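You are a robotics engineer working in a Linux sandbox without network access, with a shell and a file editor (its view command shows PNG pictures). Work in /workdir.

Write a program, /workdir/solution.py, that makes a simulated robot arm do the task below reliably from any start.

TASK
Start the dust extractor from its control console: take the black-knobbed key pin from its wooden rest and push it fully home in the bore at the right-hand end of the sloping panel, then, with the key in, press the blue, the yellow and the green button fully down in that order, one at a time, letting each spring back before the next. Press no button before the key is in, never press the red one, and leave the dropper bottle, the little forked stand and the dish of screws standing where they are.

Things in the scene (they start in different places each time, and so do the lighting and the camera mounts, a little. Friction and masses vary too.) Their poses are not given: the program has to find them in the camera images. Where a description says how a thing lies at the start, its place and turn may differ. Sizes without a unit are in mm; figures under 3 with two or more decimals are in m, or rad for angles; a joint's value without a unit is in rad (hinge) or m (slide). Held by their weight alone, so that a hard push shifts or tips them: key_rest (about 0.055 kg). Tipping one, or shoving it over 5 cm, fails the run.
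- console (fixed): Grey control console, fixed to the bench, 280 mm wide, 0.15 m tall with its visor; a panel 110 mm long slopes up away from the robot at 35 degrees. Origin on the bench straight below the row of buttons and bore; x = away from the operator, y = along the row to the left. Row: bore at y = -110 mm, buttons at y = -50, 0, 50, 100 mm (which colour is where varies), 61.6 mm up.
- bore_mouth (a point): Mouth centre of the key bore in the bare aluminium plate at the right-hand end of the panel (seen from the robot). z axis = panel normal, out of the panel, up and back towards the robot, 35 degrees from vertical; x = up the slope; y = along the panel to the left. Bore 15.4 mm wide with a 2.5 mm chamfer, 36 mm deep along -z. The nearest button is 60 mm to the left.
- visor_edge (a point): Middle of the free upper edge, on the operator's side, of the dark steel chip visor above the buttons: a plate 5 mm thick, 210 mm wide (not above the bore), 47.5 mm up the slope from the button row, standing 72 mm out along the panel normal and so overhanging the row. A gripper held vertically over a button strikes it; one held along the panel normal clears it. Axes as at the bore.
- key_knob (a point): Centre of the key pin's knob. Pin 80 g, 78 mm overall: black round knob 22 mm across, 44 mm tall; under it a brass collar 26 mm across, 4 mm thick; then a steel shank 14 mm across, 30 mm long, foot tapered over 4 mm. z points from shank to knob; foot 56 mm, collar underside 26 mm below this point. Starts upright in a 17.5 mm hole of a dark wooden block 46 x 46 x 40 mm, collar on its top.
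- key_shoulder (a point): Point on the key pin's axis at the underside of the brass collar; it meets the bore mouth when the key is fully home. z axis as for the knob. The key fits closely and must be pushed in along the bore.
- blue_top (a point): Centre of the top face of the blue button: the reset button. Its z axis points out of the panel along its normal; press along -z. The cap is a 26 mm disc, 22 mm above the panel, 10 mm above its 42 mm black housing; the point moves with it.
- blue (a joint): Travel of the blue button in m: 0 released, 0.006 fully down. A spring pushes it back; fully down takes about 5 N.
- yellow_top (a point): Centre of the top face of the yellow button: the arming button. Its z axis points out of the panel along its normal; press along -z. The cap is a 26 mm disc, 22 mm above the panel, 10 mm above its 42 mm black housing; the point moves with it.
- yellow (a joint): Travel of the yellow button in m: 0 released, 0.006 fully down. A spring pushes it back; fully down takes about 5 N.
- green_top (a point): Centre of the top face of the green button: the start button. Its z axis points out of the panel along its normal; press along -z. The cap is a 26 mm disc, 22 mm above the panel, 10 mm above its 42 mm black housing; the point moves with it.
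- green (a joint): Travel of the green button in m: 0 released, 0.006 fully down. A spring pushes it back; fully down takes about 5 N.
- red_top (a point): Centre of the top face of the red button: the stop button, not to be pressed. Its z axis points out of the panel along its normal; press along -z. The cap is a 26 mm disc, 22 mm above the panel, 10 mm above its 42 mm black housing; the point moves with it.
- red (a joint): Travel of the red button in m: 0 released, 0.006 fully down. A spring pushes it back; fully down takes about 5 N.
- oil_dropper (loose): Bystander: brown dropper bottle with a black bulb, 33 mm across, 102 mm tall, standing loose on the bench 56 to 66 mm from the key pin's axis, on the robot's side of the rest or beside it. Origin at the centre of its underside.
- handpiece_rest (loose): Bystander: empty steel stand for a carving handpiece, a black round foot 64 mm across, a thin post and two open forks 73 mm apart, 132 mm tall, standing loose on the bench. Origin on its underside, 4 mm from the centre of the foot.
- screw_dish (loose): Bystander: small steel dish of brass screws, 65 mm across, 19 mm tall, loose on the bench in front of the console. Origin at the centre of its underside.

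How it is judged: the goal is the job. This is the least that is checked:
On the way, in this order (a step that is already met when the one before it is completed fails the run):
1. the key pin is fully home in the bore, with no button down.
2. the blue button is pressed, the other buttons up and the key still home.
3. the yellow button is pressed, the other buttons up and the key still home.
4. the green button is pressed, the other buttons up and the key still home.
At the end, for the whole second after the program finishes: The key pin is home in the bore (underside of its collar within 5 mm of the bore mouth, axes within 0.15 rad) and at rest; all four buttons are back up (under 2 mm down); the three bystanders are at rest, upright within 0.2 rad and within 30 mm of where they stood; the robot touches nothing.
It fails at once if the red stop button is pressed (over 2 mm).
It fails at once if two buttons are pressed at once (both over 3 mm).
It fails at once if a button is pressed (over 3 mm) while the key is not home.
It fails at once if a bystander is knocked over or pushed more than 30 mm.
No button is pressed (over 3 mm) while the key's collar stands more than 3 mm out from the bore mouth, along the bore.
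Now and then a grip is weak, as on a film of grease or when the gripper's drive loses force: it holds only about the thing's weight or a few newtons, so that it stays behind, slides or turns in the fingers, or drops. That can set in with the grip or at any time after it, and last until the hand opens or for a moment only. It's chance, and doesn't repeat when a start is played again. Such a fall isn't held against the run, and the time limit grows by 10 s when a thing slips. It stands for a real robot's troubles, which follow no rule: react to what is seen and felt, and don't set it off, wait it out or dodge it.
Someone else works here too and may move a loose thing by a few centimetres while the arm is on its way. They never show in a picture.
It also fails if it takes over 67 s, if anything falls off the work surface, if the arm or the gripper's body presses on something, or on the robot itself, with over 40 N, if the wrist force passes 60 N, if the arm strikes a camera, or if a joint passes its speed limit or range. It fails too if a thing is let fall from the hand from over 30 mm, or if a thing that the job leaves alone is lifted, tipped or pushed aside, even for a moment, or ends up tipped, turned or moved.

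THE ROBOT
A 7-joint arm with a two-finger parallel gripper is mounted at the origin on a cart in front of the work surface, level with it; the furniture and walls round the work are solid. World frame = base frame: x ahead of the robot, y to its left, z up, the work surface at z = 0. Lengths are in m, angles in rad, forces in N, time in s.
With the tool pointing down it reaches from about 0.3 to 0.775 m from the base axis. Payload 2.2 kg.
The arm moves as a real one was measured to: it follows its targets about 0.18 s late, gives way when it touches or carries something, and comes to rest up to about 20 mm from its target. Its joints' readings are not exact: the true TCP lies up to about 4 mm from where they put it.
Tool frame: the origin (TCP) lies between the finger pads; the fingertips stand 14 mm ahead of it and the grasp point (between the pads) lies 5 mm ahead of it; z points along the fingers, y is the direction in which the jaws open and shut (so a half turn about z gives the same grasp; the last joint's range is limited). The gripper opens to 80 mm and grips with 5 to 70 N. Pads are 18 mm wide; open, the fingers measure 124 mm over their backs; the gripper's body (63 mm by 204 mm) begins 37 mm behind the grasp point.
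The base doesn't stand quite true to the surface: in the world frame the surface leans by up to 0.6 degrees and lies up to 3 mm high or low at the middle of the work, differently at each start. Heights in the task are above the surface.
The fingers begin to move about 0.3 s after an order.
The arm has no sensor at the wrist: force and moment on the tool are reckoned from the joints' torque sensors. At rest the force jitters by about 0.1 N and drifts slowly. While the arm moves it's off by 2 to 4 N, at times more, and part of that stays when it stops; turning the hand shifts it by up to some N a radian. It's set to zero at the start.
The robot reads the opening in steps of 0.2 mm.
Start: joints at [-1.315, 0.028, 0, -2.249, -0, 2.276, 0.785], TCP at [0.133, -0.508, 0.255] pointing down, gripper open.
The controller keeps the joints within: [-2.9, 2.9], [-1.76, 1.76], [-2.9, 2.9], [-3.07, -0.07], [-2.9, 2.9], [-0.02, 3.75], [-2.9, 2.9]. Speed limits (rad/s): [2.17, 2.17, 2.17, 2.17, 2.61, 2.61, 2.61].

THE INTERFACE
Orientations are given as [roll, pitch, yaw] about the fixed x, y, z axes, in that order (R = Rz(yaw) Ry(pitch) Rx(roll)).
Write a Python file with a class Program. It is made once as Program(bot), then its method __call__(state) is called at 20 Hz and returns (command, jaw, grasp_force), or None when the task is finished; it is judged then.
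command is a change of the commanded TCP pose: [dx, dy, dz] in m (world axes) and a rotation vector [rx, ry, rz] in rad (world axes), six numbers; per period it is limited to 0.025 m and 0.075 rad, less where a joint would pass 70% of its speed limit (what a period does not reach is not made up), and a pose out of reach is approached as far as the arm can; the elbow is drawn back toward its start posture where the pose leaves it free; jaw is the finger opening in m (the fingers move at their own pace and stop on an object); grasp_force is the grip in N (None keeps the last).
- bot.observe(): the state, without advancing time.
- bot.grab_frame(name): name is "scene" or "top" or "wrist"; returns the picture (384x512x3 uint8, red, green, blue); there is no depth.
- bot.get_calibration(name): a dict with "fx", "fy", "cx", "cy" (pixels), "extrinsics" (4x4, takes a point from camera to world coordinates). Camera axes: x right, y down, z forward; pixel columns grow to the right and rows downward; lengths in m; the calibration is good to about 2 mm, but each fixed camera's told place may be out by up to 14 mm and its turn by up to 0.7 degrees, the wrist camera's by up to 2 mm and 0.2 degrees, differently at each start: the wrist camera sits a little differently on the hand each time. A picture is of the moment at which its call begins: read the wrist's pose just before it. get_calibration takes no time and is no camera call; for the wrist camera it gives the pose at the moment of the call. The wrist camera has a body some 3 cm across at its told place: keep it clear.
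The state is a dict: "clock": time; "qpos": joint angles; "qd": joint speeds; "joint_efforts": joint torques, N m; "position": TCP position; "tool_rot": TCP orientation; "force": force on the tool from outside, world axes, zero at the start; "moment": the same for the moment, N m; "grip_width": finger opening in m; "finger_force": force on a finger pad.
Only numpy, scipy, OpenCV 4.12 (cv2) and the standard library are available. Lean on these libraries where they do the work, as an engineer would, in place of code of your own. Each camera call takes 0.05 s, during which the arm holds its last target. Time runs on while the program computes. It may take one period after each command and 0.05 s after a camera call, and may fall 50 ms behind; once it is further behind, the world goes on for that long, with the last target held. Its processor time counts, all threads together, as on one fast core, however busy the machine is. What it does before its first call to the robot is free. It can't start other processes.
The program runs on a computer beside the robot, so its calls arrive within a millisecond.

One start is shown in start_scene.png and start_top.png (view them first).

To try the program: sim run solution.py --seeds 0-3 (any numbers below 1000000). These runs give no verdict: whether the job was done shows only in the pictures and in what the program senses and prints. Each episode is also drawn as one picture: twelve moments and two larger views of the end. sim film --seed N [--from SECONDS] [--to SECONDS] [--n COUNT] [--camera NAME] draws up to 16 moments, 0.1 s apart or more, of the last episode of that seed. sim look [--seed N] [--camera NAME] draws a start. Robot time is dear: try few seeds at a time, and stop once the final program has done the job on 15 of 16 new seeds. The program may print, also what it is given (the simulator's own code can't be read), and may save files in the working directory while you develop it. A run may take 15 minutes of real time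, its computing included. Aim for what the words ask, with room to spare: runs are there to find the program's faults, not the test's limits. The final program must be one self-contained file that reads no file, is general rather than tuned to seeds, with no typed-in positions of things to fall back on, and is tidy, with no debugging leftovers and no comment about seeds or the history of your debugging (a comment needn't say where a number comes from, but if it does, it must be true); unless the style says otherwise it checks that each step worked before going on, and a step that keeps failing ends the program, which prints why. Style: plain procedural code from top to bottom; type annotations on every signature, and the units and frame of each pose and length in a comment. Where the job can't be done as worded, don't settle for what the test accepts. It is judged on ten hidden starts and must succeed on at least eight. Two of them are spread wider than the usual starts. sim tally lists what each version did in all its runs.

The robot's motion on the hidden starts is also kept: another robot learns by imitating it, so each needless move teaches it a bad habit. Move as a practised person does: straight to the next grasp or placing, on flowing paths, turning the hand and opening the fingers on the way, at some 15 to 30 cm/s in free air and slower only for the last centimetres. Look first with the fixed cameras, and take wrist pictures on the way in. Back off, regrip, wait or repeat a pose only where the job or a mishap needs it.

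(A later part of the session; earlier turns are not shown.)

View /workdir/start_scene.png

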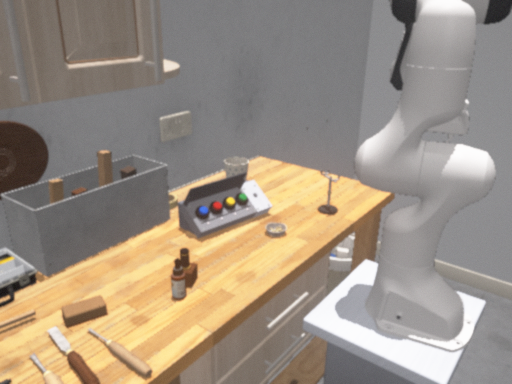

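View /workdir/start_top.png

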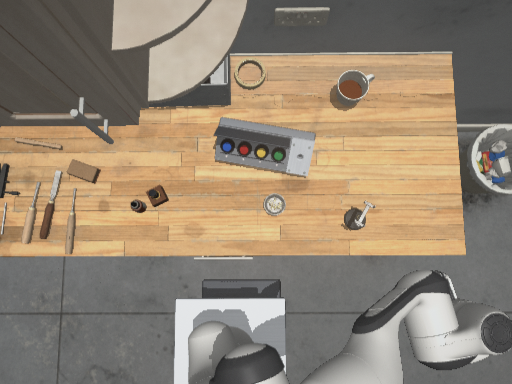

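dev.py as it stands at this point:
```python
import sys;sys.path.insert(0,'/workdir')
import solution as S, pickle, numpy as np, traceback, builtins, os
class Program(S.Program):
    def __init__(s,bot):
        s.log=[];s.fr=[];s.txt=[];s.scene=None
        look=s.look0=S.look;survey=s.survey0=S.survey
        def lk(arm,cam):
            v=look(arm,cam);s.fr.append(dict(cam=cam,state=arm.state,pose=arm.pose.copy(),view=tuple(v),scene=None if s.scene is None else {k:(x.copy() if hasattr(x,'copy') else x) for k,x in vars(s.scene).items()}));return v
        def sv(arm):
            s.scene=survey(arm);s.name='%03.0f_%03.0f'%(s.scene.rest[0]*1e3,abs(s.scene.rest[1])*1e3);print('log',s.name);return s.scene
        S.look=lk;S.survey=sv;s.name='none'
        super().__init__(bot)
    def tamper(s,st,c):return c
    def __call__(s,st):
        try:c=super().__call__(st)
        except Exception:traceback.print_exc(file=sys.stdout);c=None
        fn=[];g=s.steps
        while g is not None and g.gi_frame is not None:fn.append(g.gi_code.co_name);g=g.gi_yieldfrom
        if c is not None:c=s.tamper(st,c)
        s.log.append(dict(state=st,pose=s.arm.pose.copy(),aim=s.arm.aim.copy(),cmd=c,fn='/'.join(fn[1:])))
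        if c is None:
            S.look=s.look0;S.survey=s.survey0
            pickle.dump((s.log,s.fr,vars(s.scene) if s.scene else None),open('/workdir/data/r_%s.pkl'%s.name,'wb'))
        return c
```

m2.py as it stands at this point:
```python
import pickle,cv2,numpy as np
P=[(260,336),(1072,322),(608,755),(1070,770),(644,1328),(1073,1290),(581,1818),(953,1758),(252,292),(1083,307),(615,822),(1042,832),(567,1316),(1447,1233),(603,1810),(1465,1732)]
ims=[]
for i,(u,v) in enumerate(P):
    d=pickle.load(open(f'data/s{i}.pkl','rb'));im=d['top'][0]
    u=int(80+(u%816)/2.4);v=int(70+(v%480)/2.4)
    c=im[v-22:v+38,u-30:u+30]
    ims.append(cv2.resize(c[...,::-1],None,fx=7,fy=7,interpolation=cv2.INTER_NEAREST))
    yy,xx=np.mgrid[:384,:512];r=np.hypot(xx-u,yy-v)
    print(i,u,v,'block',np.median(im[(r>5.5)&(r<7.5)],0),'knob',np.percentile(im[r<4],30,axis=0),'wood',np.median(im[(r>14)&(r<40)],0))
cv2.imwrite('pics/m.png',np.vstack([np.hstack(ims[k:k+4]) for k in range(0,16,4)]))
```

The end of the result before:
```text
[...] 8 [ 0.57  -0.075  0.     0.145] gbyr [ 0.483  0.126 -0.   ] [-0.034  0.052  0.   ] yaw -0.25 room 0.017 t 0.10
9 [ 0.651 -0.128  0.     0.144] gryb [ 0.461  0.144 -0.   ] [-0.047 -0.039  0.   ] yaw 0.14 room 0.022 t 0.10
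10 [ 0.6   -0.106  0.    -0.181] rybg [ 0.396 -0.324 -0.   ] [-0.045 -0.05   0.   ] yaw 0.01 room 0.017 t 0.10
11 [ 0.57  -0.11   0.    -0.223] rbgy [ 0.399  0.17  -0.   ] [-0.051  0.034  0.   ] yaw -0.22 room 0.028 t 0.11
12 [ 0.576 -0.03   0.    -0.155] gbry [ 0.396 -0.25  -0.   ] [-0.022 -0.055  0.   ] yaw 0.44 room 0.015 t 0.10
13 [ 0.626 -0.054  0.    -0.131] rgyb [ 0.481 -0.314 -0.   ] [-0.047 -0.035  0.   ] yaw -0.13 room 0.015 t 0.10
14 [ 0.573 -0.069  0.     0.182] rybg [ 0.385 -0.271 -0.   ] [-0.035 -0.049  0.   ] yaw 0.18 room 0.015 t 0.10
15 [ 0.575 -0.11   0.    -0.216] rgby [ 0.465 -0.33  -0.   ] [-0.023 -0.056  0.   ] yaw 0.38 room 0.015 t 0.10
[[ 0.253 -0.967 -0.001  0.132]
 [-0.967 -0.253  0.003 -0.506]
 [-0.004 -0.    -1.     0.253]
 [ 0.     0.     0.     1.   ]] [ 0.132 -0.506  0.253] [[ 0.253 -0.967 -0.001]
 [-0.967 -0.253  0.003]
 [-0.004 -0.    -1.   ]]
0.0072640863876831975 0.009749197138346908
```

```bash
cd /workdir; sim run dev.py --seeds 2,11
```

```text
seed 2: ran (14.92 s, 0.07 s of it while the program computed)
  peaks (forces smoothed over 0.04 s; joint_speed as a share of its limit): {'wrist_N': 19.4, 'joint_speed': 0.43}
  printed:
    log 485_300
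    rest 0.61 0.43 [ 475.  -303.5   -0. ] [ 476.7 -301.6   35. ]
    rest 0.64 0.42 [ 474.5 -304.2   -0. ] [ 476.2 -302.    35. ]
    rest 0.66 0.32 [ 476.1 -304.3   -0. ] [ 476.  -302.2   35. ]
    rest 0.66 0.32 [ 476.1 -304.3   -0. ] [ 475.2 -302.3   35. ]
    rest 0.71 0.46 [ 475.5 -303.5   -0. ] [ 474.7 -302.9   35. ]
    rest 0.73 0.57 [ 475.5 -303.5   -0. ] [ 474.1 -303.3   35. ]
    grasped 3.8167 -0.19623681181693256 0.021110999999999998 [ 1.8  0.  33.4]
    held 3.87 0.6 [-1.7  2.1 36. ] 10.5
    held 4.12 0.59 [-2.1  2.3 36.8] 10.9
    held 4.37 0.62 [-3.4  2.8 40.1] 13.3
    held 4.62 0.62 [-3.4  2.9 40.3] 13.5
    caps 0 [ 564.7 -105.4    0.  -196.2]
    held 4.87 0.59 [-5.   3.6 44.4] 17.0
    caps 0 [ 564.7 -105.4    0.  -196.2]
    held 5.12 0.61 [-4.7  3.7 44.2] 17.0
    caps 0 [ 564.7 -105.4    0.  -196.2] 0.068 0.0909
    held 5.37 0.61 [-3.5  3.  40.5] 13.6
    caps 0 [ 564.7 -105.4    0.  -196.2] 0.078 0.0647
    held 5.62 0.62 [-2.1  2.5 37. ] 11.3
    caps 3 [ 550.8 -109.5   -0.  -204.4] 0.086 0.0409
    held 5.87 0.63 [-3.5  2.9 40.4] 13.7
    caps 3 [ 5.510e+02 -1.096e+02 -3.000e-01 -2.060e+02] 0.075 0.0135
    held 6.12 0.63 [-1.9  2.3 36.5] 11.0
    caps 3 [ 5.507e+02 -1.098e+02 -4.000e-01 -2.079e+02] 0.053 0.0034
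    held 6.37 0.63 [-2.2  2.4 37. ] 10.9
    caps 2 [ 551.1 -109.8   -1.  -208.3] 0.028 0.0052
    held 6.62 0.64 [-2.1  2.3 36.5] 10.7
    caps 2 [ 550.9 -109.7   -1.  -207.4] 0.014 0.0018
    seated 7.1167 17.09304560365932 [ 1.  -0.6 24.6] [ 0.1  0.1 -0.4]
    home 0.06532785296440125 [ 1.1 -1.1  7.8]
    caps 2 [ 550.6 -109.1   -0.6 -207.5]
    caps 3 [ 550.7 -108.7   -0.  -209.4]
    caps 4 [ 5.506e+02 -1.088e+02 -3.000e-01 -2.105e+02]
    blue 9.5667 15.09852382838843 [-4.6 -4.9 -6.7] [-0.1  0.6 -0.7]
    caps 2 [ 549.  -108.7   -1.4 -206.3]
    caps 3 [ 549.6 -108.1   -1.  -206.1]
    yellow 11.4167 20.623387689288577 [-5.5 -8.4 -6.6] [ 0.1  0.9 -0.7]
    caps 2 [ 549.9 -109.    -0.9 -208.2]
    caps 2 [ 550.1 -108.4   -0.9 -207.3]
    green 12.9667 20.18612301805875 [-1.7 -7.8 -6. ] [-0.1  0.6 -0.8]
seed 11: ran (18.18 s, 0.08 s of it while the program computed)
  peaks (forces smoothed over 0.04 s; joint_speed as a share of its limit): {'wrist_N': 21.06, 'joint_speed': 0.38}
  printed:
    log 399_170
    rest 0.71 0.32 [415.9 168.   -0. ] [415.  173.   37.4]
    rest 0.76 0.34 [415.6 169.5  -0. ] [414.7 174.4  35.2]
    rest 0.75 0.25 [416.3 171.   -0. ] [416.1 175.7  35. ]
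    rest 0.77 0.24 [416.3 171.   -0. ] [415.1 171.7  35. ]
    rest 0.75 0.26 [416.4 171.7  -0. ] [415.  171.8  35. ]
    rest 0.69 0.39 [417. 171.  -0.] [414.8 171.2  35. ]
    grasped 5.1333 -0.2232114194974175 0.021110999999999998 [ 0.5  0.  31.9]
    held 5.18 0.58 [-3.6  2.9 38.1] 12.5
    held 5.43 0.6 [-6.4  3.8 44. ] 15.8
    held 5.68 0.6 [-4.9  3.3 40.7] 13.8
    held 5.93 0.6 [-6.   3.9 43.4] 15.6
    caps 0 [ 570.  -110.5    0.  -223.2]
    held 6.18 0.6 [-4.9  3.3 40.7] 13.9
    caps 0 [ 570.  -110.5    0.  -223.2]
    held 6.43 0.6 [-4.8  3.4 40.8] 13.9
    caps 0 [ 570.  -110.5    0.  -223.2]
    held 6.68 0.61 [-6.2  3.9 43.6] 15.5
    caps 0 [ 570.  -110.5    0.  -223.2]
    held 6.93 0.61 [-5.1  3.4 41.1] 13.9
    caps 0 [ 570.  -110.5    0.  -223.2]
    held 7.18 0.62 [-6.4  3.9 43.9] 15.8
    caps 0 [ 570.  -110.5    0.  -223.2]
    held 7.43 0.63 [-5.1  3.3 40.9] 13.6
    caps 4 [ 586.9 -113.4   -2.6 -238.1]
    held 7.68 0.64 [-6.2  3.9 43.7] 15.5
    caps 4 [ 587.5 -112.4   -3.5 -236.3] 0.119 0.072
    held 7.93 0.64 [-5.1  3.4 41.2] 14.0
    caps 3 [ 587.1 -111.2   -3.8 -232.7] 0.102 0.0337
    held 8.18 0.64 [-6.3  3.8 43.6] 15.2
    caps 3 [ 587.1 -111.4   -3.7 -233.5] 0.085 0.0098
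    held 8.43 0.64 [-5.2  3.3 41.1] 13.6
    caps 3 [ 587.  -111.5   -4.4 -236.6] 0.059 0.0025
    held 8.68 0.63 [-5.2  3.3 41. ] 13.5
    caps 0 [ 587.  -111.5   -4.4 -236.6] 0.028 0.0011
    seated 9.6833 17.481845903485862 [ 1.5 -0.8 24.1] [-0.1  0.2 -0. ]
    home 0.0459238737821579 [-3.8 -4.  -5.3]
    caps 0 [ 587.  -111.5   -4.4 -236.6]
    caps 3 [ 586.6 -109.4   -3.3 -239.9]
    caps 4 [ 586.6 -109.9   -3.1 -240.4]
    caps 4 [ 586.4 -110.2   -3.3 -240.2]
    blue 12.3833 33.56840479426701 [-1.5 -4.8 -5.7] [-0.8  0.4 -0.4]
    caps 0 [ 586.4 -110.2   -3.3 -240.2]
    caps 2 [ 584.7 -111.1   -2.8 -238.4]
    caps 3 [ 584.3 -112.5   -3.5 -238.5]
    yellow 14.2833 19.940216797293715 [-6.   8.4 -6. ] [0.9 0.3 0.2]
    caps 2 [ 585.7 -110.7   -3.  -236.9]
    caps 2 [ 586.  -110.3   -2.7 -237.1]
    green 16.2333 18.31347747485207 [-1.5 -3.9 -6.1] [-0.2  0.6 -0.4]
seed 2 drawn, picture: /workdir/pics/film_20_2.png
seed 11 drawn, picture: /workdir/pics/film_20_11.png
2 run
```

```bash
cd /workdir; cat > show.py <<'E'
import pickle,sys,cv2,numpy as np,solution as S
np.set_printoptions(precision=1,suppress=True,linewidth=220)
log,fr,sc=pickle.load(open(f'data/r_{sys.argv[1]}.pkl','rb'))
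t0,t1=float(sys.argv[2]),float(sys.argv[3]);st=int(sys.argv[4]) if len(sys.argv)>4 else 1
P=S.panel_pose(sc['console']);Pi=np.linalg.inv(P)
if len(sys.argv)>5:Pi=np.eye(4)
for l in log[::st]:
    s=l['state']
    if t0<=s['clock']<=t1:print('%.2f'%s['clock'],S.carry(Pi,l['pose'][:3,3])*1e3,'aim',S.carry(Pi,l['aim'][:3,3])*1e3,'rot',np.degrees(S.twist_to(l['aim'],l['pose'])[3:]),'F',Pi[:3,:3]@s['force'],'w %.1f ff %.1f'%(s['grip_width']*1e3,s['finger_force']),s['qpos'],l['fn'])
fs=[f for f in fr if t0<=f['state']['clock']<=t1];fs=[fs[int(i)] for i in np.linspace(0,len(fs)-1,min(12,len(fs)))]
ims=[]
for f in fs:
    im=(255*(f['view'][0][...,::-1]/255)**.75).astype(np.uint8).copy();cv2.putText(im,'%.2f'%f['state']['clock'],(5,20),0,.7,(0,0,255),2);ims.append(im)
while len(ims)%4:ims.append(ims[0]*0)
if ims:cv2.imwrite('pics/m.png',np.vstack([np.hstack(ims[k:k+4]) for k in range(0,len(ims),4)]))
E
python3 show.py 485_300 3 10
```

View /workdir/pics/m.png

```text
3.02 [ -24.3 -211.9   29.3] aim [ -23.2 -206.3   25.1] rot [0.7 0.3 0.2] F [-0.7  0.5 -1. ] w 47.9 ff 0.0 [-0.7  0.5  0.2 -2.  -0.2  2.4  0.6] take_key
3.07 [ -25.5 -211.2   26.5] aim [ -23.2 -206.3   25.1] rot [0.6 0.3 0.3] F [-1.  -0.1 -0.8] w 47.9 ff 0.0 [-0.7  0.5  0.2 -2.  -0.2  2.4  0.6] take_key
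3.12 [ -25.5 -210.2   24.9] aim [ -23.2 -206.3   25. ] rot [0.5 0.3 0.5] F [-0.7 -0.1 -0.9] w 47.9 ff 0.0 [-0.7  0.5  0.2 -2.  -0.2  2.4  0.6] take_key
3.17 [ -24.5 -209.2   24.4] aim [ -23.2 -206.3   25. ] rot [0.4 0.4 0.7] F [-0.9  0.2 -0.2] w 47.9 ff 0.0 [-0.7  0.5  0.2 -2.  -0.2  2.4  0.6] take_key
3.22 [ -22.9 -208.5   24.1] aim [ -23.2 -206.3   25. ] rot [0.2 0.3 0.9] F [-0.6 -0.3 -0.6] w 47.9 ff 0.0 [-0.7  0.5  0.2 -2.  -0.2  2.4  0.6] take_key
3.27 [ -21.2 -207.9   23.8] aim [ -23.2 -206.3   25. ] rot [0.  0.3 1. ] F [-0.3 -0.1 -0.4] w 47.9 ff 0.0 [-0.7  0.5  0.2 -2.  -0.2  2.4  0.6] take_key
3.32 [ -20.  -207.6   23.6] aim [ -23.2 -206.3   25. ] rot [-0.1  0.2  1.1] F [ 0.  -0.  -0.3] w 47.9 ff 0.0 [-0.7  0.5  0.1 -2.  -0.2  2.4  0.6] take_key
3.37 [ -19.4 -207.6   23.5] aim [ -23.2 -206.3   25. ] rot [-0.2  0.3  1.2] F [ 0.2  0.4 -0.7] w 47.9 ff 0.0 [-0.7  0.5  0.1 -2.  -0.2  2.4  0.6] take_key
3.42 [ -19.4 -207.9   23.4] aim [ -23.2 -206.3   25. ] rot [-0.3  0.3  1.2] F [ 0.3  0.5 -1. ] w 47.9 ff 0.0 [-0.7  0.5  0.1 -2.  -0.2  2.4  0.6] take_key
3.47 [ -19.6 -208.4   23.4] aim [ -23.2 -206.3   25. ] rot [-0.4  0.4  1.2] F [ 0.5  0.5 -0.8] w 45.9 ff 0.0 [-0.7  0.5  0.1 -2.  -0.2  2.4  0.6] take_key/work_jaw
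3.52 [ -19.8 -209.    23.5] aim [ -23.2 -206.3   25. ] rot [-0.5  0.4  1.1] F [ 0.9  0.3 -0.9] w 41.8 ff 0.0 [-0.7  0.5  0.1 -2.  -0.2  2.4  0.6] take_key/work_jaw
3.57 [ -20.1 -209.5   23.5] aim [ -23.2 -206.3   25. ] rot [-0.5  0.4  0.9] F [ 1.1  0.7 -0.7] w 37.2 ff 0.0 [-0.7  0.5  0.1 -2.  -0.2  2.4  0.6] take_key/work_jaw
3.62 [ -20.3 -210.    23.5] aim [ -23.2 -206.3   25. ] rot [-0.5  0.4  0.8] F [ 2.   1.  -0.4] w 32.2 ff 0.5 [-0.7  0.5  0.1 -2.  -0.2  2.4  0.6] take_key/work_jaw
3.67 [ -20.4 -210.3   23.5] aim [ -23.2 -206.3   25. ] rot [-0.5  0.4  0.6] F [ 1.8  0.7 -0.4] w 27.2 ff 0.1 [-0.7  0.5  0.1 -2.  -0.2  2.4  0.6] take_key/work_jaw
3.72 [ -20.4 -210.3   23.4] aim [ -23.2 -206.3   25. ] rot [-0.5  0.4  0.5] F [ 1.6  0.9 -0.1] w 22.2 ff 0.2 [-0.7  0.5  0.1 -2.  -0.2  2.4  0.6] take_key/work_jaw
3.77 [ -20.4 -210.2   23.5] aim [ -23.2 -206.3   25. ] rot [-0.5  0.4  0.5] F [ 1.7  0.6 -0. ] w 21.1 ff 39.9 [-0.7  0.5  0.1 -2.  -0.2  2.4  0.6] take_key/work_jaw
3.82 [ -20.4 -210.2   23.4] aim [ -21.9 -206.3   26.9] rot [-0.5  0.4  0.4] F [1.8 0.7 0.6] w 21.1 ff 40.0 [-0.7  0.5  0.1 -2.  -0.2  2.4  0.6] insert_key
3.87 [ -20.4 -210.2   23.4] aim [ -19.3 -206.3   30.6] rot [-0.6  0.4  0.3] F [1.9 0.7 0.7] w 21.1 ff 40.0 [-0.7  0.5  0.1 -2.  -0.2  2.4  0.6] insert_key
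3.97 [ -20.3 -209.9   23.4] aim [ -10.7 -206.3   42.9] rot [-0.6  0.4  0.1] F [ 1.2  0.4 -0.7] w 21.1 ff 39.9 [-0.7  0.5  0.1 -2.  -0.2  2.4  0.6] insert_key
4.02 [ -20.1 -209.6   23.4] aim [  -6.4 -206.3   49. ] rot [-0.5  0.4  0. ] F [ 0.8  0.2 -1. ] w 21.1 ff 39.9 [-0.7  0.5  0.1 -2.  -0.2  2.4  0.6] insert_key
4.07 [ -19.5 -209.3   23.6] aim [  -2.1 -206.3   55.1] rot [-0.5  0.3 -0.1] F [ 0.4  0.3 -1.9] w 21.1 ff 39.9 [-0.7  0.5  0.1 -2.  -0.2  2.4  0.6] insert_key
4.12 [ -17.4 -209.1   24.8] aim [   2.2 -206.3   61.3] rot [-0.5  0.1 -0.3] F [-0.   0.2 -1.9] w 21.1 ff 39.9 [-0.7  0.5  0.1 -2.  -0.2  2.4  0.6] insert_key
4.22 [  -9.1 -209.2   32. ] aim [  10.8 -206.3   73.6] rot [-0.6 -0.4 -0.7] F [-0.9  0.7 -1. ] w 21.1 ff 39.9 [-0.7  0.5  0.1 -2.  -0.2  2.4  0.6] insert_key
4.27 [  -4.2 -209.5   37.4] aim [  15.1 -206.3   79.7] rot [-0.7 -0.5 -0.9] F [ 0.1  0.7 -2.2] w 21.1 ff 39.9 [-0.7  0.5  0.1 -2.  -0.2  2.4  0.6] insert_key
4.32 [   0.6 -209.5   43.5] aim [  19.4 -206.3   85.9] rot [-0.8 -0.6 -1. ] F [ 0.2  1.1 -3. ] w 21.1 ff 39.9 [-0.7  0.5  0.1 -2.  -0.2  2.4  0.6] insert_key
4.37 [   5.6 -209.4   50.9] aim [  25.  -206.3   93.8] rot [-0.8 -0.5 -1. ] F [ 0.9  1.3 -3.2] w 21.1 ff 39.9 [-0.7  0.5  0.1 -2.  -0.2  2.3  0.6] insert_key
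4.47 [  16.4 -208.9   68.6] aim [  32.7 -200.8  107.4] rot [-0.2  0.8 -0.2] F [ 1.   2.7 -1.9] w 21.1 ff 39.9 [-0.7  0.4  0.1 -2.  -0.2  2.3  0.6] insert_key
4.52 [  21.5 -208.7   77.2] aim [  35.6 -196.6  113.5] rot [0.1 1.6 0.3] F [ 0.5  2.8 -0.5] w 21.1 ff 39.9 [-0.7  0.4  0.1 -2.  -0.2  2.3  0.6] insert_key
4.57 [  25.9 -208.1   85.2] aim [  37.5 -191.2  118.8] rot [0.4 2.6 0.9] F [ 0.8  2.4 -0.9] w 21.1 ff 39.9 [-0.6  0.4  0.1 -2.  -0.2  2.3  0.6] insert_key
4.62 [  30.4 -206.9   92.8] aim [  38.5 -184.6  123.1] rot [0.9 3.7 1.5] F [ 0.4  1.6 -1.9] w 21.1 ff 39.9 [-0.6  0.4  0.1 -2.  -0.1  2.3  0.6] insert_key
4.72 [  38.2 -201.5  107.3] aim [  37.5 -172.4  127.4] rot [1.6 5.  2.4] F [ 1.3  0.4 -1.8] w 21.1 ff 39.9 [-0.6  0.3  0.1 -2.1 -0.1  2.2  0.6] insert_key
4.77 [  40.3 -197.7  113.8] aim [  36.8 -163.9  130.4] rot [2.1 6.3 3.3] F [ 0.6  0.6 -2.8] w 21.1 ff 39.9 [-0.6  0.3  0.1 -2.1 -0.1  2.2  0.6] insert_key
4.82 [  41.5 -193.3  119.2] aim [  36.1 -155.5  133.3] rot [2.6 7.4 4.1] F [ 1.3  0.3 -2.4] w 21.1 ff 39.9 [-0.6  0.3  0.1 -2.1 -0.1  2.3  0.6] insert_key
4.87 [  42.5 -187.7  122.8] aim [  35.5 -147.   136.3] rot [3.  8.  4.8] F [ 1.4 -0.7 -2. ] w 21.1 ff 39.9 [-0.6  0.3  0.1 -2.1 -0.1  2.3  0.6] insert_key
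4.97 [  41.9 -172.9  127.1] aim [  34.5 -134.8  140.5] rot [2.8 7.4 5. ] F [ 0.7 -0.6 -1.3] w 21.1 ff 39.9 [-0.6  0.2  0.1 -2.2 -0.1  2.4  0.6] insert_key
5.02 [  39.7 -164.9  129. ] aim [  34.  -128.   142.9] rot [2.8 7.6 5.3] F [-0.5  1.9 -1.9] w 21.1 ff 39.9 [-0.6  0.2  0.1 -2.2 -0.1  2.4  0.6] insert_key
5.07 [  37.5 -157.3  130.6] aim [  33.5 -122.1  144.5] rot [2.8 7.7 4.9] F [-0.5 -0.2 -1.7] w 21.1 ff 39.9 [-0.6  0.2  0.1 -2.3 -0.1  2.4  0.6] insert_key
5.12 [  36.  -149.5  131.9] aim [  33.  -117.2  145.4] rot [2.6 7.3 3.8] F [-0.6 -0.5 -2.1] w 21.1 ff 39.9 [-0.6  0.2  0.1 -2.3 -0.1  2.5  0.7] insert_key
5.22 [  32.8 -133.3  135.9] aim [  32.3 -111.4  144.2] rot [2.4 6.  0.1] F [-0.4 -0.5 -0.3] w 21.1 ff 39.9 [-0.6  0.1  0.1 -2.4 -0.1  2.6  0.7] insert_key
5.27 [  30.6 -126.2  138.6] aim [  31.9 -109.6  142.9] rot [ 2.4  5.6 -1.7] F [-0.9  0.1 -0.9] w 21.1 ff 39.9 [-0.6  0.1  0.1 -2.4 -0.1  2.6  0.7] insert_key
5.32 [  29.1 -120.8  141.3] aim [  31.6 -108.3  141.2] rot [ 2.5  5.2 -3.5] F [-1.2  0.7 -0.7] w 21.1 ff 39.9 [-0.6  0.1  0.1 -2.4 -0.1  2.6  0.8] insert_key
5.37 [  28.6 -116.6  143.5] aim [  30.9 -107.3  139.4] rot [ 2.5  4.9 -4.5] F [-1.2  0.9  0.9] w 21.1 ff 39.9 [-0.5  0.1  0.1 -2.4 -0.1  2.6  0.8] insert_key
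5.47 [  28.  -111.   146.1] aim [  29.4 -105.4  135.6] rot [ 2.6  4.3 -6.4] F [-1.2  0.2  0.7] w 21.1 ff 39.9 [-0.5  0.   0.1 -2.5 -0.1  2.7  0.8] insert_key
5.52 [  27.1 -109.4  146.5] aim [  28.7 -104.4  133.4] rot [ 2.8  4.5 -7.5] F [-1.6  0.6  1.1] w 21.1 ff 39.9 [-0.5  0.   0.1 -2.5 -0.1  2.7  0.8] insert_key
5.57 [  26.7 -108.5  146.3] aim [  28.  -103.5  130.9] rot [ 3.   4.6 -8.1] F [-1.2  0.5  1.6] w 21.1 ff 39.9 [-0.5  0.   0.1 -2.5 -0.1  2.7  0.8] insert_key
5.62 [  27.1 -108.1  145.4] aim [  25.7 -103.5  128.8] rot [ 2.9  4.6 -7.9] F [-1.   0.4  1.1] w 21.1 ff 39.9 [-0.5  0.   0.1 -2.5 -0.1  2.8  0.7] insert_key
5.72 [  27.  -107.5  143.2] aim [  19.1 -104.9  123.8] rot [ 2.5  4.5 -6.7] F [-0.2  0.1  1.9] w 21.1 ff 39.9 [-0.5  0.   0.1 -2.5 -0.   2.8  0.7] insert_key
5.77 [  25.8 -107.2  141.9] aim [  16.3 -105.6  119.3] rot [ 2.5  4.7 -6.3] F [ 0.  -0.   2.1] w 21.1 ff 39.9 [-0.5  0.   0.1 -2.5 -0.   2.9  0.6] insert_key
5.82 [  24.7 -107.   140.4] aim [  14.  -106.   113.6] rot [ 2.4  4.7 -5.9] F [0.4 0.6 2.8] w 21.1 ff 39.9 [-0.5  0.   0.1 -2.6 -0.   2.9  0.6] insert_key
5.87 [  23.9 -106.9  138.3] aim [  12.5 -106.3  107.5] rot [ 2.2  3.8 -5.2] F [1.1 0.  3.1] w 21.1 ff 39.9 [-0.5  0.   0.1 -2.6  0.   2.9  0.6] insert_key
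5.97 [  19.1 -106.5  130.9] aim [  13.  -105.8   95.8] rot [ 1.3  0.3 -3.2] F [-0.2  1.8  2.9] w 21.1 ff 39.9 [-0.5  0.1  0.1 -2.6  0.1  3.   0.5] insert_key
6.02 [  15.4 -106.   126.2] aim [  13.3 -105.8   90.6] rot [ 0.9 -0.3 -2.3] F [-1.2  1.9  1.8] w 21.1 ff 39.9 [-0.5  0.1  0.1 -2.6  0.1  3.1  0.4] insert_key
6.07 [  12.  -105.6  121.2] aim [  13.4 -105.7   86.6] rot [ 0.5 -0.6 -1.6] F [-0.6  2.2  1.8] w 21.1 ff 39.9 [-0.5  0.1  0.1 -2.6  0.1  3.1  0.4] insert_key
6.12 [   8.4 -105.3  115.7] aim [  13.  -105.9   83.9] rot [ 0.4 -0.1 -1.3] F [-0.9  2.3  1.9] w 21.1 ff 39.9 [-0.5  0.1  0.1 -2.6  0.1  3.1  0.4] insert_key
6.22 [   3.4 -104.6  103.5] aim [  10.5 -106.8   83. ] rot [ 0.5  2.1 -0.6] F [-0.2  1.7  0.6] w 21.1 ff 39.9 [-0.5  0.2  0.1 -2.6  0.1  3.1  0.4] insert_key
6.27 [   2.7 -104.4   97.9] aim [   9.6 -107.1   80.9] rot [ 0.5  2.9 -0.4] F [-0.4  0.9 -0.7] w 21.1 ff 39.9 [-0.5  0.2  0.1 -2.6  0.1  3.1  0.4] insert_key
6.32 [   3.1 -104.3   93.1] aim [   9.4 -107.2   78.1] rot [ 0.5  3.  -0.3] F [ 0.5  0.9 -1.6] w 21.1 ff 39.9 [-0.5  0.2  0.1 -2.6  0.1  3.1  0.4] insert_key
6.37 [   4.7 -104.5   89.3] aim [   9.5 -107.1   75.8] rot [ 0.4  2.5 -0.4] F [-0.5  0.4 -1.1] w 21.1 ff 39.9 [-0.5  0.2  0.1 -2.6  0.1  3.2  0.4] insert_key
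6.47 [   7.2 -105.4   83.3] aim [   9.5 -107.1   71.8] rot [ 0.   1.2 -0.5] F [-2.   1.1  0.5] w 21.1 ff 39.9 [-0.5  0.2  0.1 -2.5  0.1  3.2  0.4] insert_key
6.52 [   7.4 -106.2   80.9] aim [   9.5 -107.    69.8] rot [-0.   0.9 -0.5] F [-2.5  0.3  0.5] w 21.1 ff 39.9 [-0.5  0.3  0.1 -2.5  0.1  3.2  0.4] insert_key
6.57 [   7.4 -106.9   78.8] aim [   9.6 -107.    67.8] rot [-0.1  0.7 -0.6] F [-2.2  0.6  0.7] w 21.1 ff 39.9 [-0.5  0.3  0.1 -2.5  0.1  3.2  0.4] insert_key
6.62 [   7.6 -107.5   76.8] aim [   9.4 -107.    65.8] rot [-0.1  0.7 -0.6] F [-2.6  0.9  0.9] w 21.1 ff 39.9 [-0.5  0.3  0.1 -2.5  0.1  3.2  0.4] insert_key
6.72 [   8.4 -107.8   72.9] aim [   9.1 -107.    61.9] rot [-0.   0.6 -0.6] F [-2.2  1.   0. ] w 21.1 ff 39.9 [-0.5  0.3  0.1 -2.5  0.1  3.2  0.4] insert_key
6.77 [   8.9 -107.7   71.2] aim [   9.1 -107.    59.9] rot [ 0.   0.6 -0.5] F [-1.5  1.1 -0.3] w 21.1 ff 39.9 [-0.5  0.3  0.1 -2.5  0.1  3.2  0.4] insert_key/push
6.82 [   9.3 -107.6   69.6] aim [   9.1 -107.    57.9] rot [ 0.   0.5 -0.5] F [-1.3  1.   0.3] w 21.1 ff 39.9 [-0.5  0.3  0.1 -2.5  0.1  3.2  0.4] insert_key/push
6.87 [   9.8 -107.3   68. ] aim [   9.1 -107.    55.9] rot [ 0.   0.4 -0.4] F [-1.2  1.3  0.8] w 21.1 ff 39.9 [-0.5  0.3  0.2 -2.5  0.1  3.2  0.4] insert_key/push
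6.92 [  10.  -107.2   66.1] aim [   9.1 -107.    53.9] rot [ 0.   0.3 -0.4] F [-1.3  1.4  0.5] w 21.1 ff 39.9 [-0.5  0.3  0.2 -2.5  0.1  3.2  0.4] insert_key/push
6.97 [  10.  -107.2   64.1] aim [   9.1 -107.    51.9] rot [ 0.1  0.3 -0.4] F [-1.2  1.5  0.9] w 21.1 ff 39.9 [-0.5  0.3  0.2 -2.5  0.1  3.2  0.4] insert_key/push
7.02 [   9.9 -107.3   62. ] aim [   9.1 -107.    49.9] rot [ 0.1  0.2 -0.4] F [-0.9  0.8  1.4] w 21.1 ff 39.9 [-0.5  0.3  0.2 -2.5  0.1  3.2  0.4] insert_key/push
7.07 [   9.7 -107.4   59.9] aim [   9.1 -107.    47.9] rot [ 0.1  0.2 -0.4] F [-1.3  0.9  1.2] w 21.1 ff 39.9 [-0.5  0.3  0.2 -2.5  0.1  3.2  0.4] insert_key/push
7.12 [  10.1 -107.6   59.3] aim [  10.1 -107.6   59.3] rot [0. 0. 0.] F [-3.4  2.4 16.8] w 21.1 ff 40.0 [-0.5  0.3  0.2 -2.5  0.1  3.2  0.4] insert_key
7.17 [  10.3 -107.6   59.3] aim [  10.1 -107.6   59.3] rot [-0. -0.  0.] F [-3.9  2.1 16.9] w 21.1 ff 40.0 [-0.5  0.3  0.2 -2.5  0.1  3.2  0.4] insert_key/work_jaw
7.22 [  10.3 -107.5   59.4] aim [  10.1 -107.6   59.3] rot [-0. -0.  0.] F [-3.9  2.1 16.8] w 21.1 ff 40.0 [-0.5  0.3  0.2 -2.5  0.1  3.2  0.4] insert_key/work_jaw
7.27 [  10.4 -107.5   59.4] aim [  10.1 -107.6   59.3] rot [-0.1 -0.   0.1] F [-3.6  1.7 12.6] w 21.1 ff 40.0 [-0.5  0.3  0.2 -2.5  0.1  3.2  0.4] insert_key/work_jaw
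7.32 [  10.4 -107.6   59.4] aim [  10.1 -107.6   59.3] rot [-0.1 -0.   0.1] F [-4.   1.9 12.5] w 21.1 ff 40.0 [-0.5  0.3  0.2 -2.5  0.1  3.2  0.4] insert_key/work_jaw
7.37 [  10.4 -107.6   59.4] aim [  10.1 -107.6   59.3] rot [-0.1 -0.   0.1] F [-3.9  2.2 12.4] w 21.1 ff 40.0 [-0.5  0.3  0.2 -2.5  0.1  3.2  0.4] insert_key/work_jaw
7.42 [  10.5 -107.6   59.4] aim [  10.1 -107.6   59.3] rot [-0.1 -0.   0.2] F [-3.6  2.  11.9] w 21.1 ff 40.0 [-0.5  0.3  0.2 -2.5  0.1  3.2  0.4] insert_key/work_jaw
7.47 [  10.6 -107.6   59.4] aim [  10.1 -107.6   59.3] rot [-0.1 -0.   0.2] F [-1.7  1.3  2. ] w 23.4 ff 0.0 [-0.5  0.3  0.2 -2.5  0.1  3.2  0.4] insert_key/work_jaw
7.52 [  11.  -107.6   59.3] aim [  10.1 -107.6   59.3] rot [-0.2 -0.1  0.3] F [-1.8  1.3  1.9] w 27.5 ff 0.0 [-0.5  0.3  0.2 -2.5  0.1  3.2  0.4] insert_key/work_jaw
7.57 [  11.4 -107.5   59.1] aim [  10.1 -107.6   59.3] rot [-0.2 -0.1  0.4] F [-2.1  1.1  2.2] w 32.0 ff 0.0 [-0.5  0.3  0.2 -2.5  0.1  3.2  0.4] insert_key/work_jaw
7.62 [  11.8 -107.5   59. ] aim [  10.1 -107.6   59.3] rot [-0.2 -0.1  0.4] F [-1.9  0.9  2. ] w 36.8 ff 0.0 [-0.5  0.3  0.2 -2.5  0.1  3.2  0.4] insert_key/work_jaw
7.67 [  12.1 -107.5   59. ] aim [  10.1 -107.6   61.6] rot [-0.2 -0.1  0.4] F [-2.2  1.   1.8] w 38.8 ff 0.0 [-0.5  0.3  0.2 -2.5  0.1  3.2  0.4] insert_key/glide
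7.72 [  12.2 -107.4   58.9] aim [  10.1 -107.6   66.1] rot [-0.2 -0.1  0.5] F [-2.2  0.9  1.6] w 39.5 ff 0.0 [-0.5  0.3  0.2 -2.5  0.1  3.2  0.4] insert_key/glide
7.77 [  12.3 -107.4   58.9] aim [  10.1 -107.6   72.8] rot [-0.3 -0.1  0.5] F [-2.3  1.   1.7] w 40.0 ff 0.0 [-0.5  0.3  0.2 -2.5  0.1  3.2  0.4] insert_key/glide
7.82 [  12.3 -107.4   58.9] aim [  10.1 -107.6   80.3] rot [-0.3 -0.1  0.5] F [-2.3  1.1  1.6] w 40.0 ff 0.0 [-0.5  0.3  0.2 -2.5  0.1  3.2  0.4] insert_key/glide
7.87 [  12.3 -107.6   59. ] aim [  10.1 -107.6   87.8] rot [-0.2 -0.1  0.5] F [-2.2  1.   1.5] w 40.0 ff 0.0 [-0.5  0.3  0.2 -2.5  0.1  3.2  0.4] insert_key/glide
7.92 [  12.6 -107.9   59.2] aim [  10.1 -107.6   94.4] rot [-0.2 -0.2  0.4] F [-2.5  1.1  0.7] w 40.0 ff 0.0 [-0.5  0.3  0.2 -2.5  0.1  3.2  0.4] insert_key/glide
7.97 [  13.5 -108.3   60.2] aim [  10.1 -107.6   99.8] rot [-0.1 -0.4  0.4] F [-1.9  0.9  0.1] w 40.0 ff 0.0 [-0.6  0.3  0.2 -2.5  0.1  3.2  0.4] insert_key/glide
8.02 [  14.9 -108.8   62.5] aim [  10.  -106.1  103.8] rot [-0.1 -0.5  0.3] F [-1.   0.7 -1. ] w 40.0 ff 0.0 [-0.6  0.3  0.2 -2.5  0.1  3.2  0.4] press
8.12 [  17.3 -109.9   71.8] aim [  9.2 -97.2 105.8] rot [-0.3 -0.2  0.6] F [-0.6  2.   0.1] w 40.0 ff 0.0 [-0.6  0.3  0.2 -2.5  0.1  3.2  0.4] press
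8.17 [  18.  -110.5   77.6] aim [  8.7 -91.3 105.2] rot [-0.5  0.3  0.8] F [-0.8  0.7 -0.2] w 40.0 ff 0.0 [-0.6  0.3  0.2 -2.5  0.1  3.2  0.4] press
8.22 [  18.5 -110.6   83.5] aim [  8.2 -84.7 103.8] rot [-0.7  0.8  1.1] F [-1.   0.5 -0.4] w 40.0 ff 0.0 [-0.6  0.3  0.3 -2.5  0.1  3.2  0.4] press
8.27 [  18.7 -109.1   89.5] aim [  7.6 -78.2 102.3] rot [-1.1  1.3  1.6] F [-1.5 -0.9  0.4] w 37.9 ff 0.0 [-0.7  0.2  0.3 -2.5  0.1  3.2  0.4] press
8.37 [  16.1 -100.6   99.1] aim [  6.5 -65.1  99.3] rot [-1.7  2.4  2.8] F [-0.7  0.   0.8] w 29.1 ff 0.0 [-0.7  0.2  0.3 -2.6  0.1  3.2  0.4] press
8.42 [ 13.8 -94.9 102.3] aim [  6.  -58.6  97.7] rot [-1.9  3.1  3.3] F [ 0.5  0.2 -0.4] w 24.3 ff 0.0 [-0.7  0.2  0.3 -2.6  0.1  3.2  0.4] press
8.47 [ 11.5 -89.2 104.4] aim [  5.4 -52.2  95.9] rot [-1.9  3.6  3.5] F [ 0.8 -1.2 -0.5] w 19.3 ff 0.0 [-0.7  0.2  0.3 -2.6  0.1  3.2  0.4] press
8.52 [ 10.  -82.3 105.3] aim [  5.  -45.7  94. ] rot [-1.9  3.8  3.4] F [ 0.3 -1.7  0.6] w 14.3 ff 0.0 [-0.6  0.2  0.3 -2.6  0.1  3.2  0.4] press
8.62 [  6.9 -64.1 104.9] aim [  4.  -32.9  90. ] rot [-1.7  3.7  3.1] F [-0.7 -1.5  0.5] w 4.3 ff 0.0 [-0.6  0.2  0.3 -2.6  0.1  3.3  0.5] press
8.67 [  5.3 -55.2 104.5] aim [  3.5 -26.5  87.6] rot [-1.7  3.7  3.2] F [-0.   0.1  0.7] w 1.6 ff 0.0 [-0.6  0.2  0.3 -2.6  0.1  3.3  0.5] press
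8.72 [  4.1 -47.8 104. ] aim [  3.  -20.4  84.6] rot [-1.6  3.7  3.2] F [-1.3 -1.   0.3] w 0.5 ff 0.0 [-0.5  0.2  0.3 -2.7  0.1  3.3  0.5] press
8.77 [  3.7 -41.2 103.1] aim [  2.5 -14.6  81. ] rot [-1.6  3.5  2.9] F [-1.2 -1.6  0.2] w 0.5 ff 0.0 [-0.5  0.2  0.3 -2.7  0.2  3.4  0.5] press
8.87 [  2.9 -28.4  99. ] aim [ 1.6 -4.1 71.8] rot [-1.5  2.9  2.4] F [1.1 0.5 1.5] w 0.5 ff 0.0 [-0.5  0.2  0.3 -2.7  0.2  3.4  0.5] press
8.92 [  1.1 -23.1  96.2] aim [ 1.3 -0.5 66. ] rot [-1.4  2.8  2.3] F [ 1.4  0.4 -0.3] w 0.5 ff 0.0 [-0.4  0.2  0.2 -2.7  0.2  3.4  0.5] press
8.97 [ -0.9 -19.1  93.5] aim [ 1.1  1.3 59.2] rot [-1.3  2.6  2. ] F [ 0.5  0.6 -0.1] w 0.5 ff 0.0 [-0.4  0.2  0.2 -2.7  0.2  3.4  0.6] press
9.02 [ -2.5 -15.5  90.3] aim [ 1.1  1.1 52. ] rot [-1.1  2.1  1.5] F [ 0.3 -0.5  1.9] w 0.5 ff 0.0 [-0.4  0.3  0.2 -2.7  0.2  3.5  0.6] press
9.07 [ -3.8 -11.5  85.9] aim [ 1.2  0.1 45.6] rot [-0.9  1.5  1. ] F [-0.7  0.9  2. ] w 0.5 ff 0.0 [-0.4  0.3  0.2 -2.7  0.2  3.5  0.6] press
9.12 [-4.8 -7.6 80.4] aim [ 1.2 -0.2 40.2] rot [-0.7  1.1  0.7] F [-0.3  1.6  2.8] w 0.5 ff 0.0 [-0.4  0.3  0.2 -2.6  0.2  3.5  0.6] press
9.17 [-5.4 -4.3 73.8] aim [ 1.2 -0.2 35.9] rot [-0.5  0.8  0.5] F [-0.6 -0.5  2.1] w 0.5 ff 0.0 [-0.4  0.3  0.2 -2.6  0.2  3.5  0.6] press
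9.22 [-5.5 -2.4 66.3] aim [ 1.2 -0.2 33.9] rot [-0.3  0.8  0.3] F [-1.1  0.1  1.9] w 0.5 ff 0.0 [-0.4  0.4  0.2 -2.6  0.2  3.5  0.6] press/push
9.27 [-5.2 -1.8 58.4] aim [ 1.2 -0.2 31.9] rot [-0.2  0.8  0.2] F [-0.9  0.7  0.8] w 0.5 ff 0.0 [-0.3  0.4  0.2 -2.6  0.2  3.5  0.6] press/push
9.32 [-4.5 -2.2 50.6] aim [ 1.2 -0.2 29.9] rot [-0.1  0.8  0. ] F [-1.2  0.6  1.5] w 0.5 ff 0.0 [-0.3  0.4  0.2 -2.6  0.2  3.6  0.6] press/push
9.37 [-3.9 -3.2 43.5] aim [ 1.2 -0.2 27.9] rot [-0.   0.8 -0.2] F [-0.5  1.5  2.1] w 0.5 ff 0.0 [-0.3  0.4  0.2 -2.5  0.2  3.6  0.6] press/push
9.42 [-3.4 -4.4 37.5] aim [ 1.2 -0.2 25.9] rot [-0.   0.8 -0.4] F [-0.8  0.6  1.8] w 0.5 ff 0.0 [-0.3  0.5  0.2 -2.5  0.2  3.6  0.6] press/push
9.47 [-3.2 -5.3 32.8] aim [ 1.2 -0.2 23.9] rot [-0.   0.8 -0.6] F [-1.1  2.   5.1] w 0.5 ff 1.6 [-0.3  0.5  0.2 -2.5  0.2  3.6  0.6] press/push
9.52 [-3.3 -5.2 29.5] aim [ 1.2 -0.2 21.9] rot [-0.   0.8 -0.6] F [-2.1  0.5 10.2] w 0.5 ff 4.5 [-0.3  0.5  0.2 -2.5  0.2  3.6  0.6] press/push
9.57 [-3.4 -5.1 29.4] aim [-3.4 -5.1 29.4] rot [0. 0. 0.] F [-4.8 -1.1 17. ] w 0.5 ff 6.3 [-0.3  0.5  0.2 -2.5  0.2  3.6  0.6] press
9.62 [-3.4 -5.1 29.4] aim [-3.  -4.7 31.6] rot [-0.1 -0.  -0.1] F [-3.8 -0.3 15.6] w 0.5 ff 6.3 [-0.3  0.5  0.2 -2.5  0.2  3.6  0.6] press/glide
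9.67 [-3.4 -5.1 29.3] aim [-2.3 -4.  35.9] rot [-0.1  0.1 -0.2] F [-4.9 -0.4 18.8] w 0.5 ff 7.8 [-0.3  0.5  0.2 -2.5  0.2  3.6  0.6] press/glide
9.72 [-3.3 -5.1 29.4] aim [-1.3 -2.9 42.4] rot [-0.1  0.2 -0.4] F [-5.  -0.6 18.3] w 0.5 ff 7.6 [-0.3  0.5  0.2 -2.5  0.2  3.6  0.6] press/glide
9.77 [-3.3 -5.1 29.5] aim [-0.4 -1.9 47.9] rot [-0.2  0.3 -0.5] F [-5.  -0.7 14.8] w 0.5 ff 5.8 [-0.3  0.5  0.2 -2.5  0.2  3.6  0.6] press/glide
9.82 [-3.2 -5.1 29.6] aim [ 0.3  0.8 52. ] rot [-0.2  0.4 -0.6] F [-5.  -1.  10.4] w 0.5 ff 3.7 [-0.3  0.5  0.2 -2.5  0.2  3.6  0.6] press
9.87 [-3.1 -5.  29.8] aim [ 0.7  5.3 54.8] rot [-0.2  0.4 -0.7] F [-5.1 -1.3  7.2] w 0.5 ff 2.4 [-0.3  0.5  0.2 -2.5  0.2  3.6  0.6] press
9.97 [-2.6 -4.8 32. ] aim [ 0.2 20.3 55.3] rot [-0.1  0.3 -0.7] F [-4.6 -2.1  4.4] w 0.5 ff 1.7 [-0.3  0.5  0.2 -2.5  0.2  3.6  0.6] press
```

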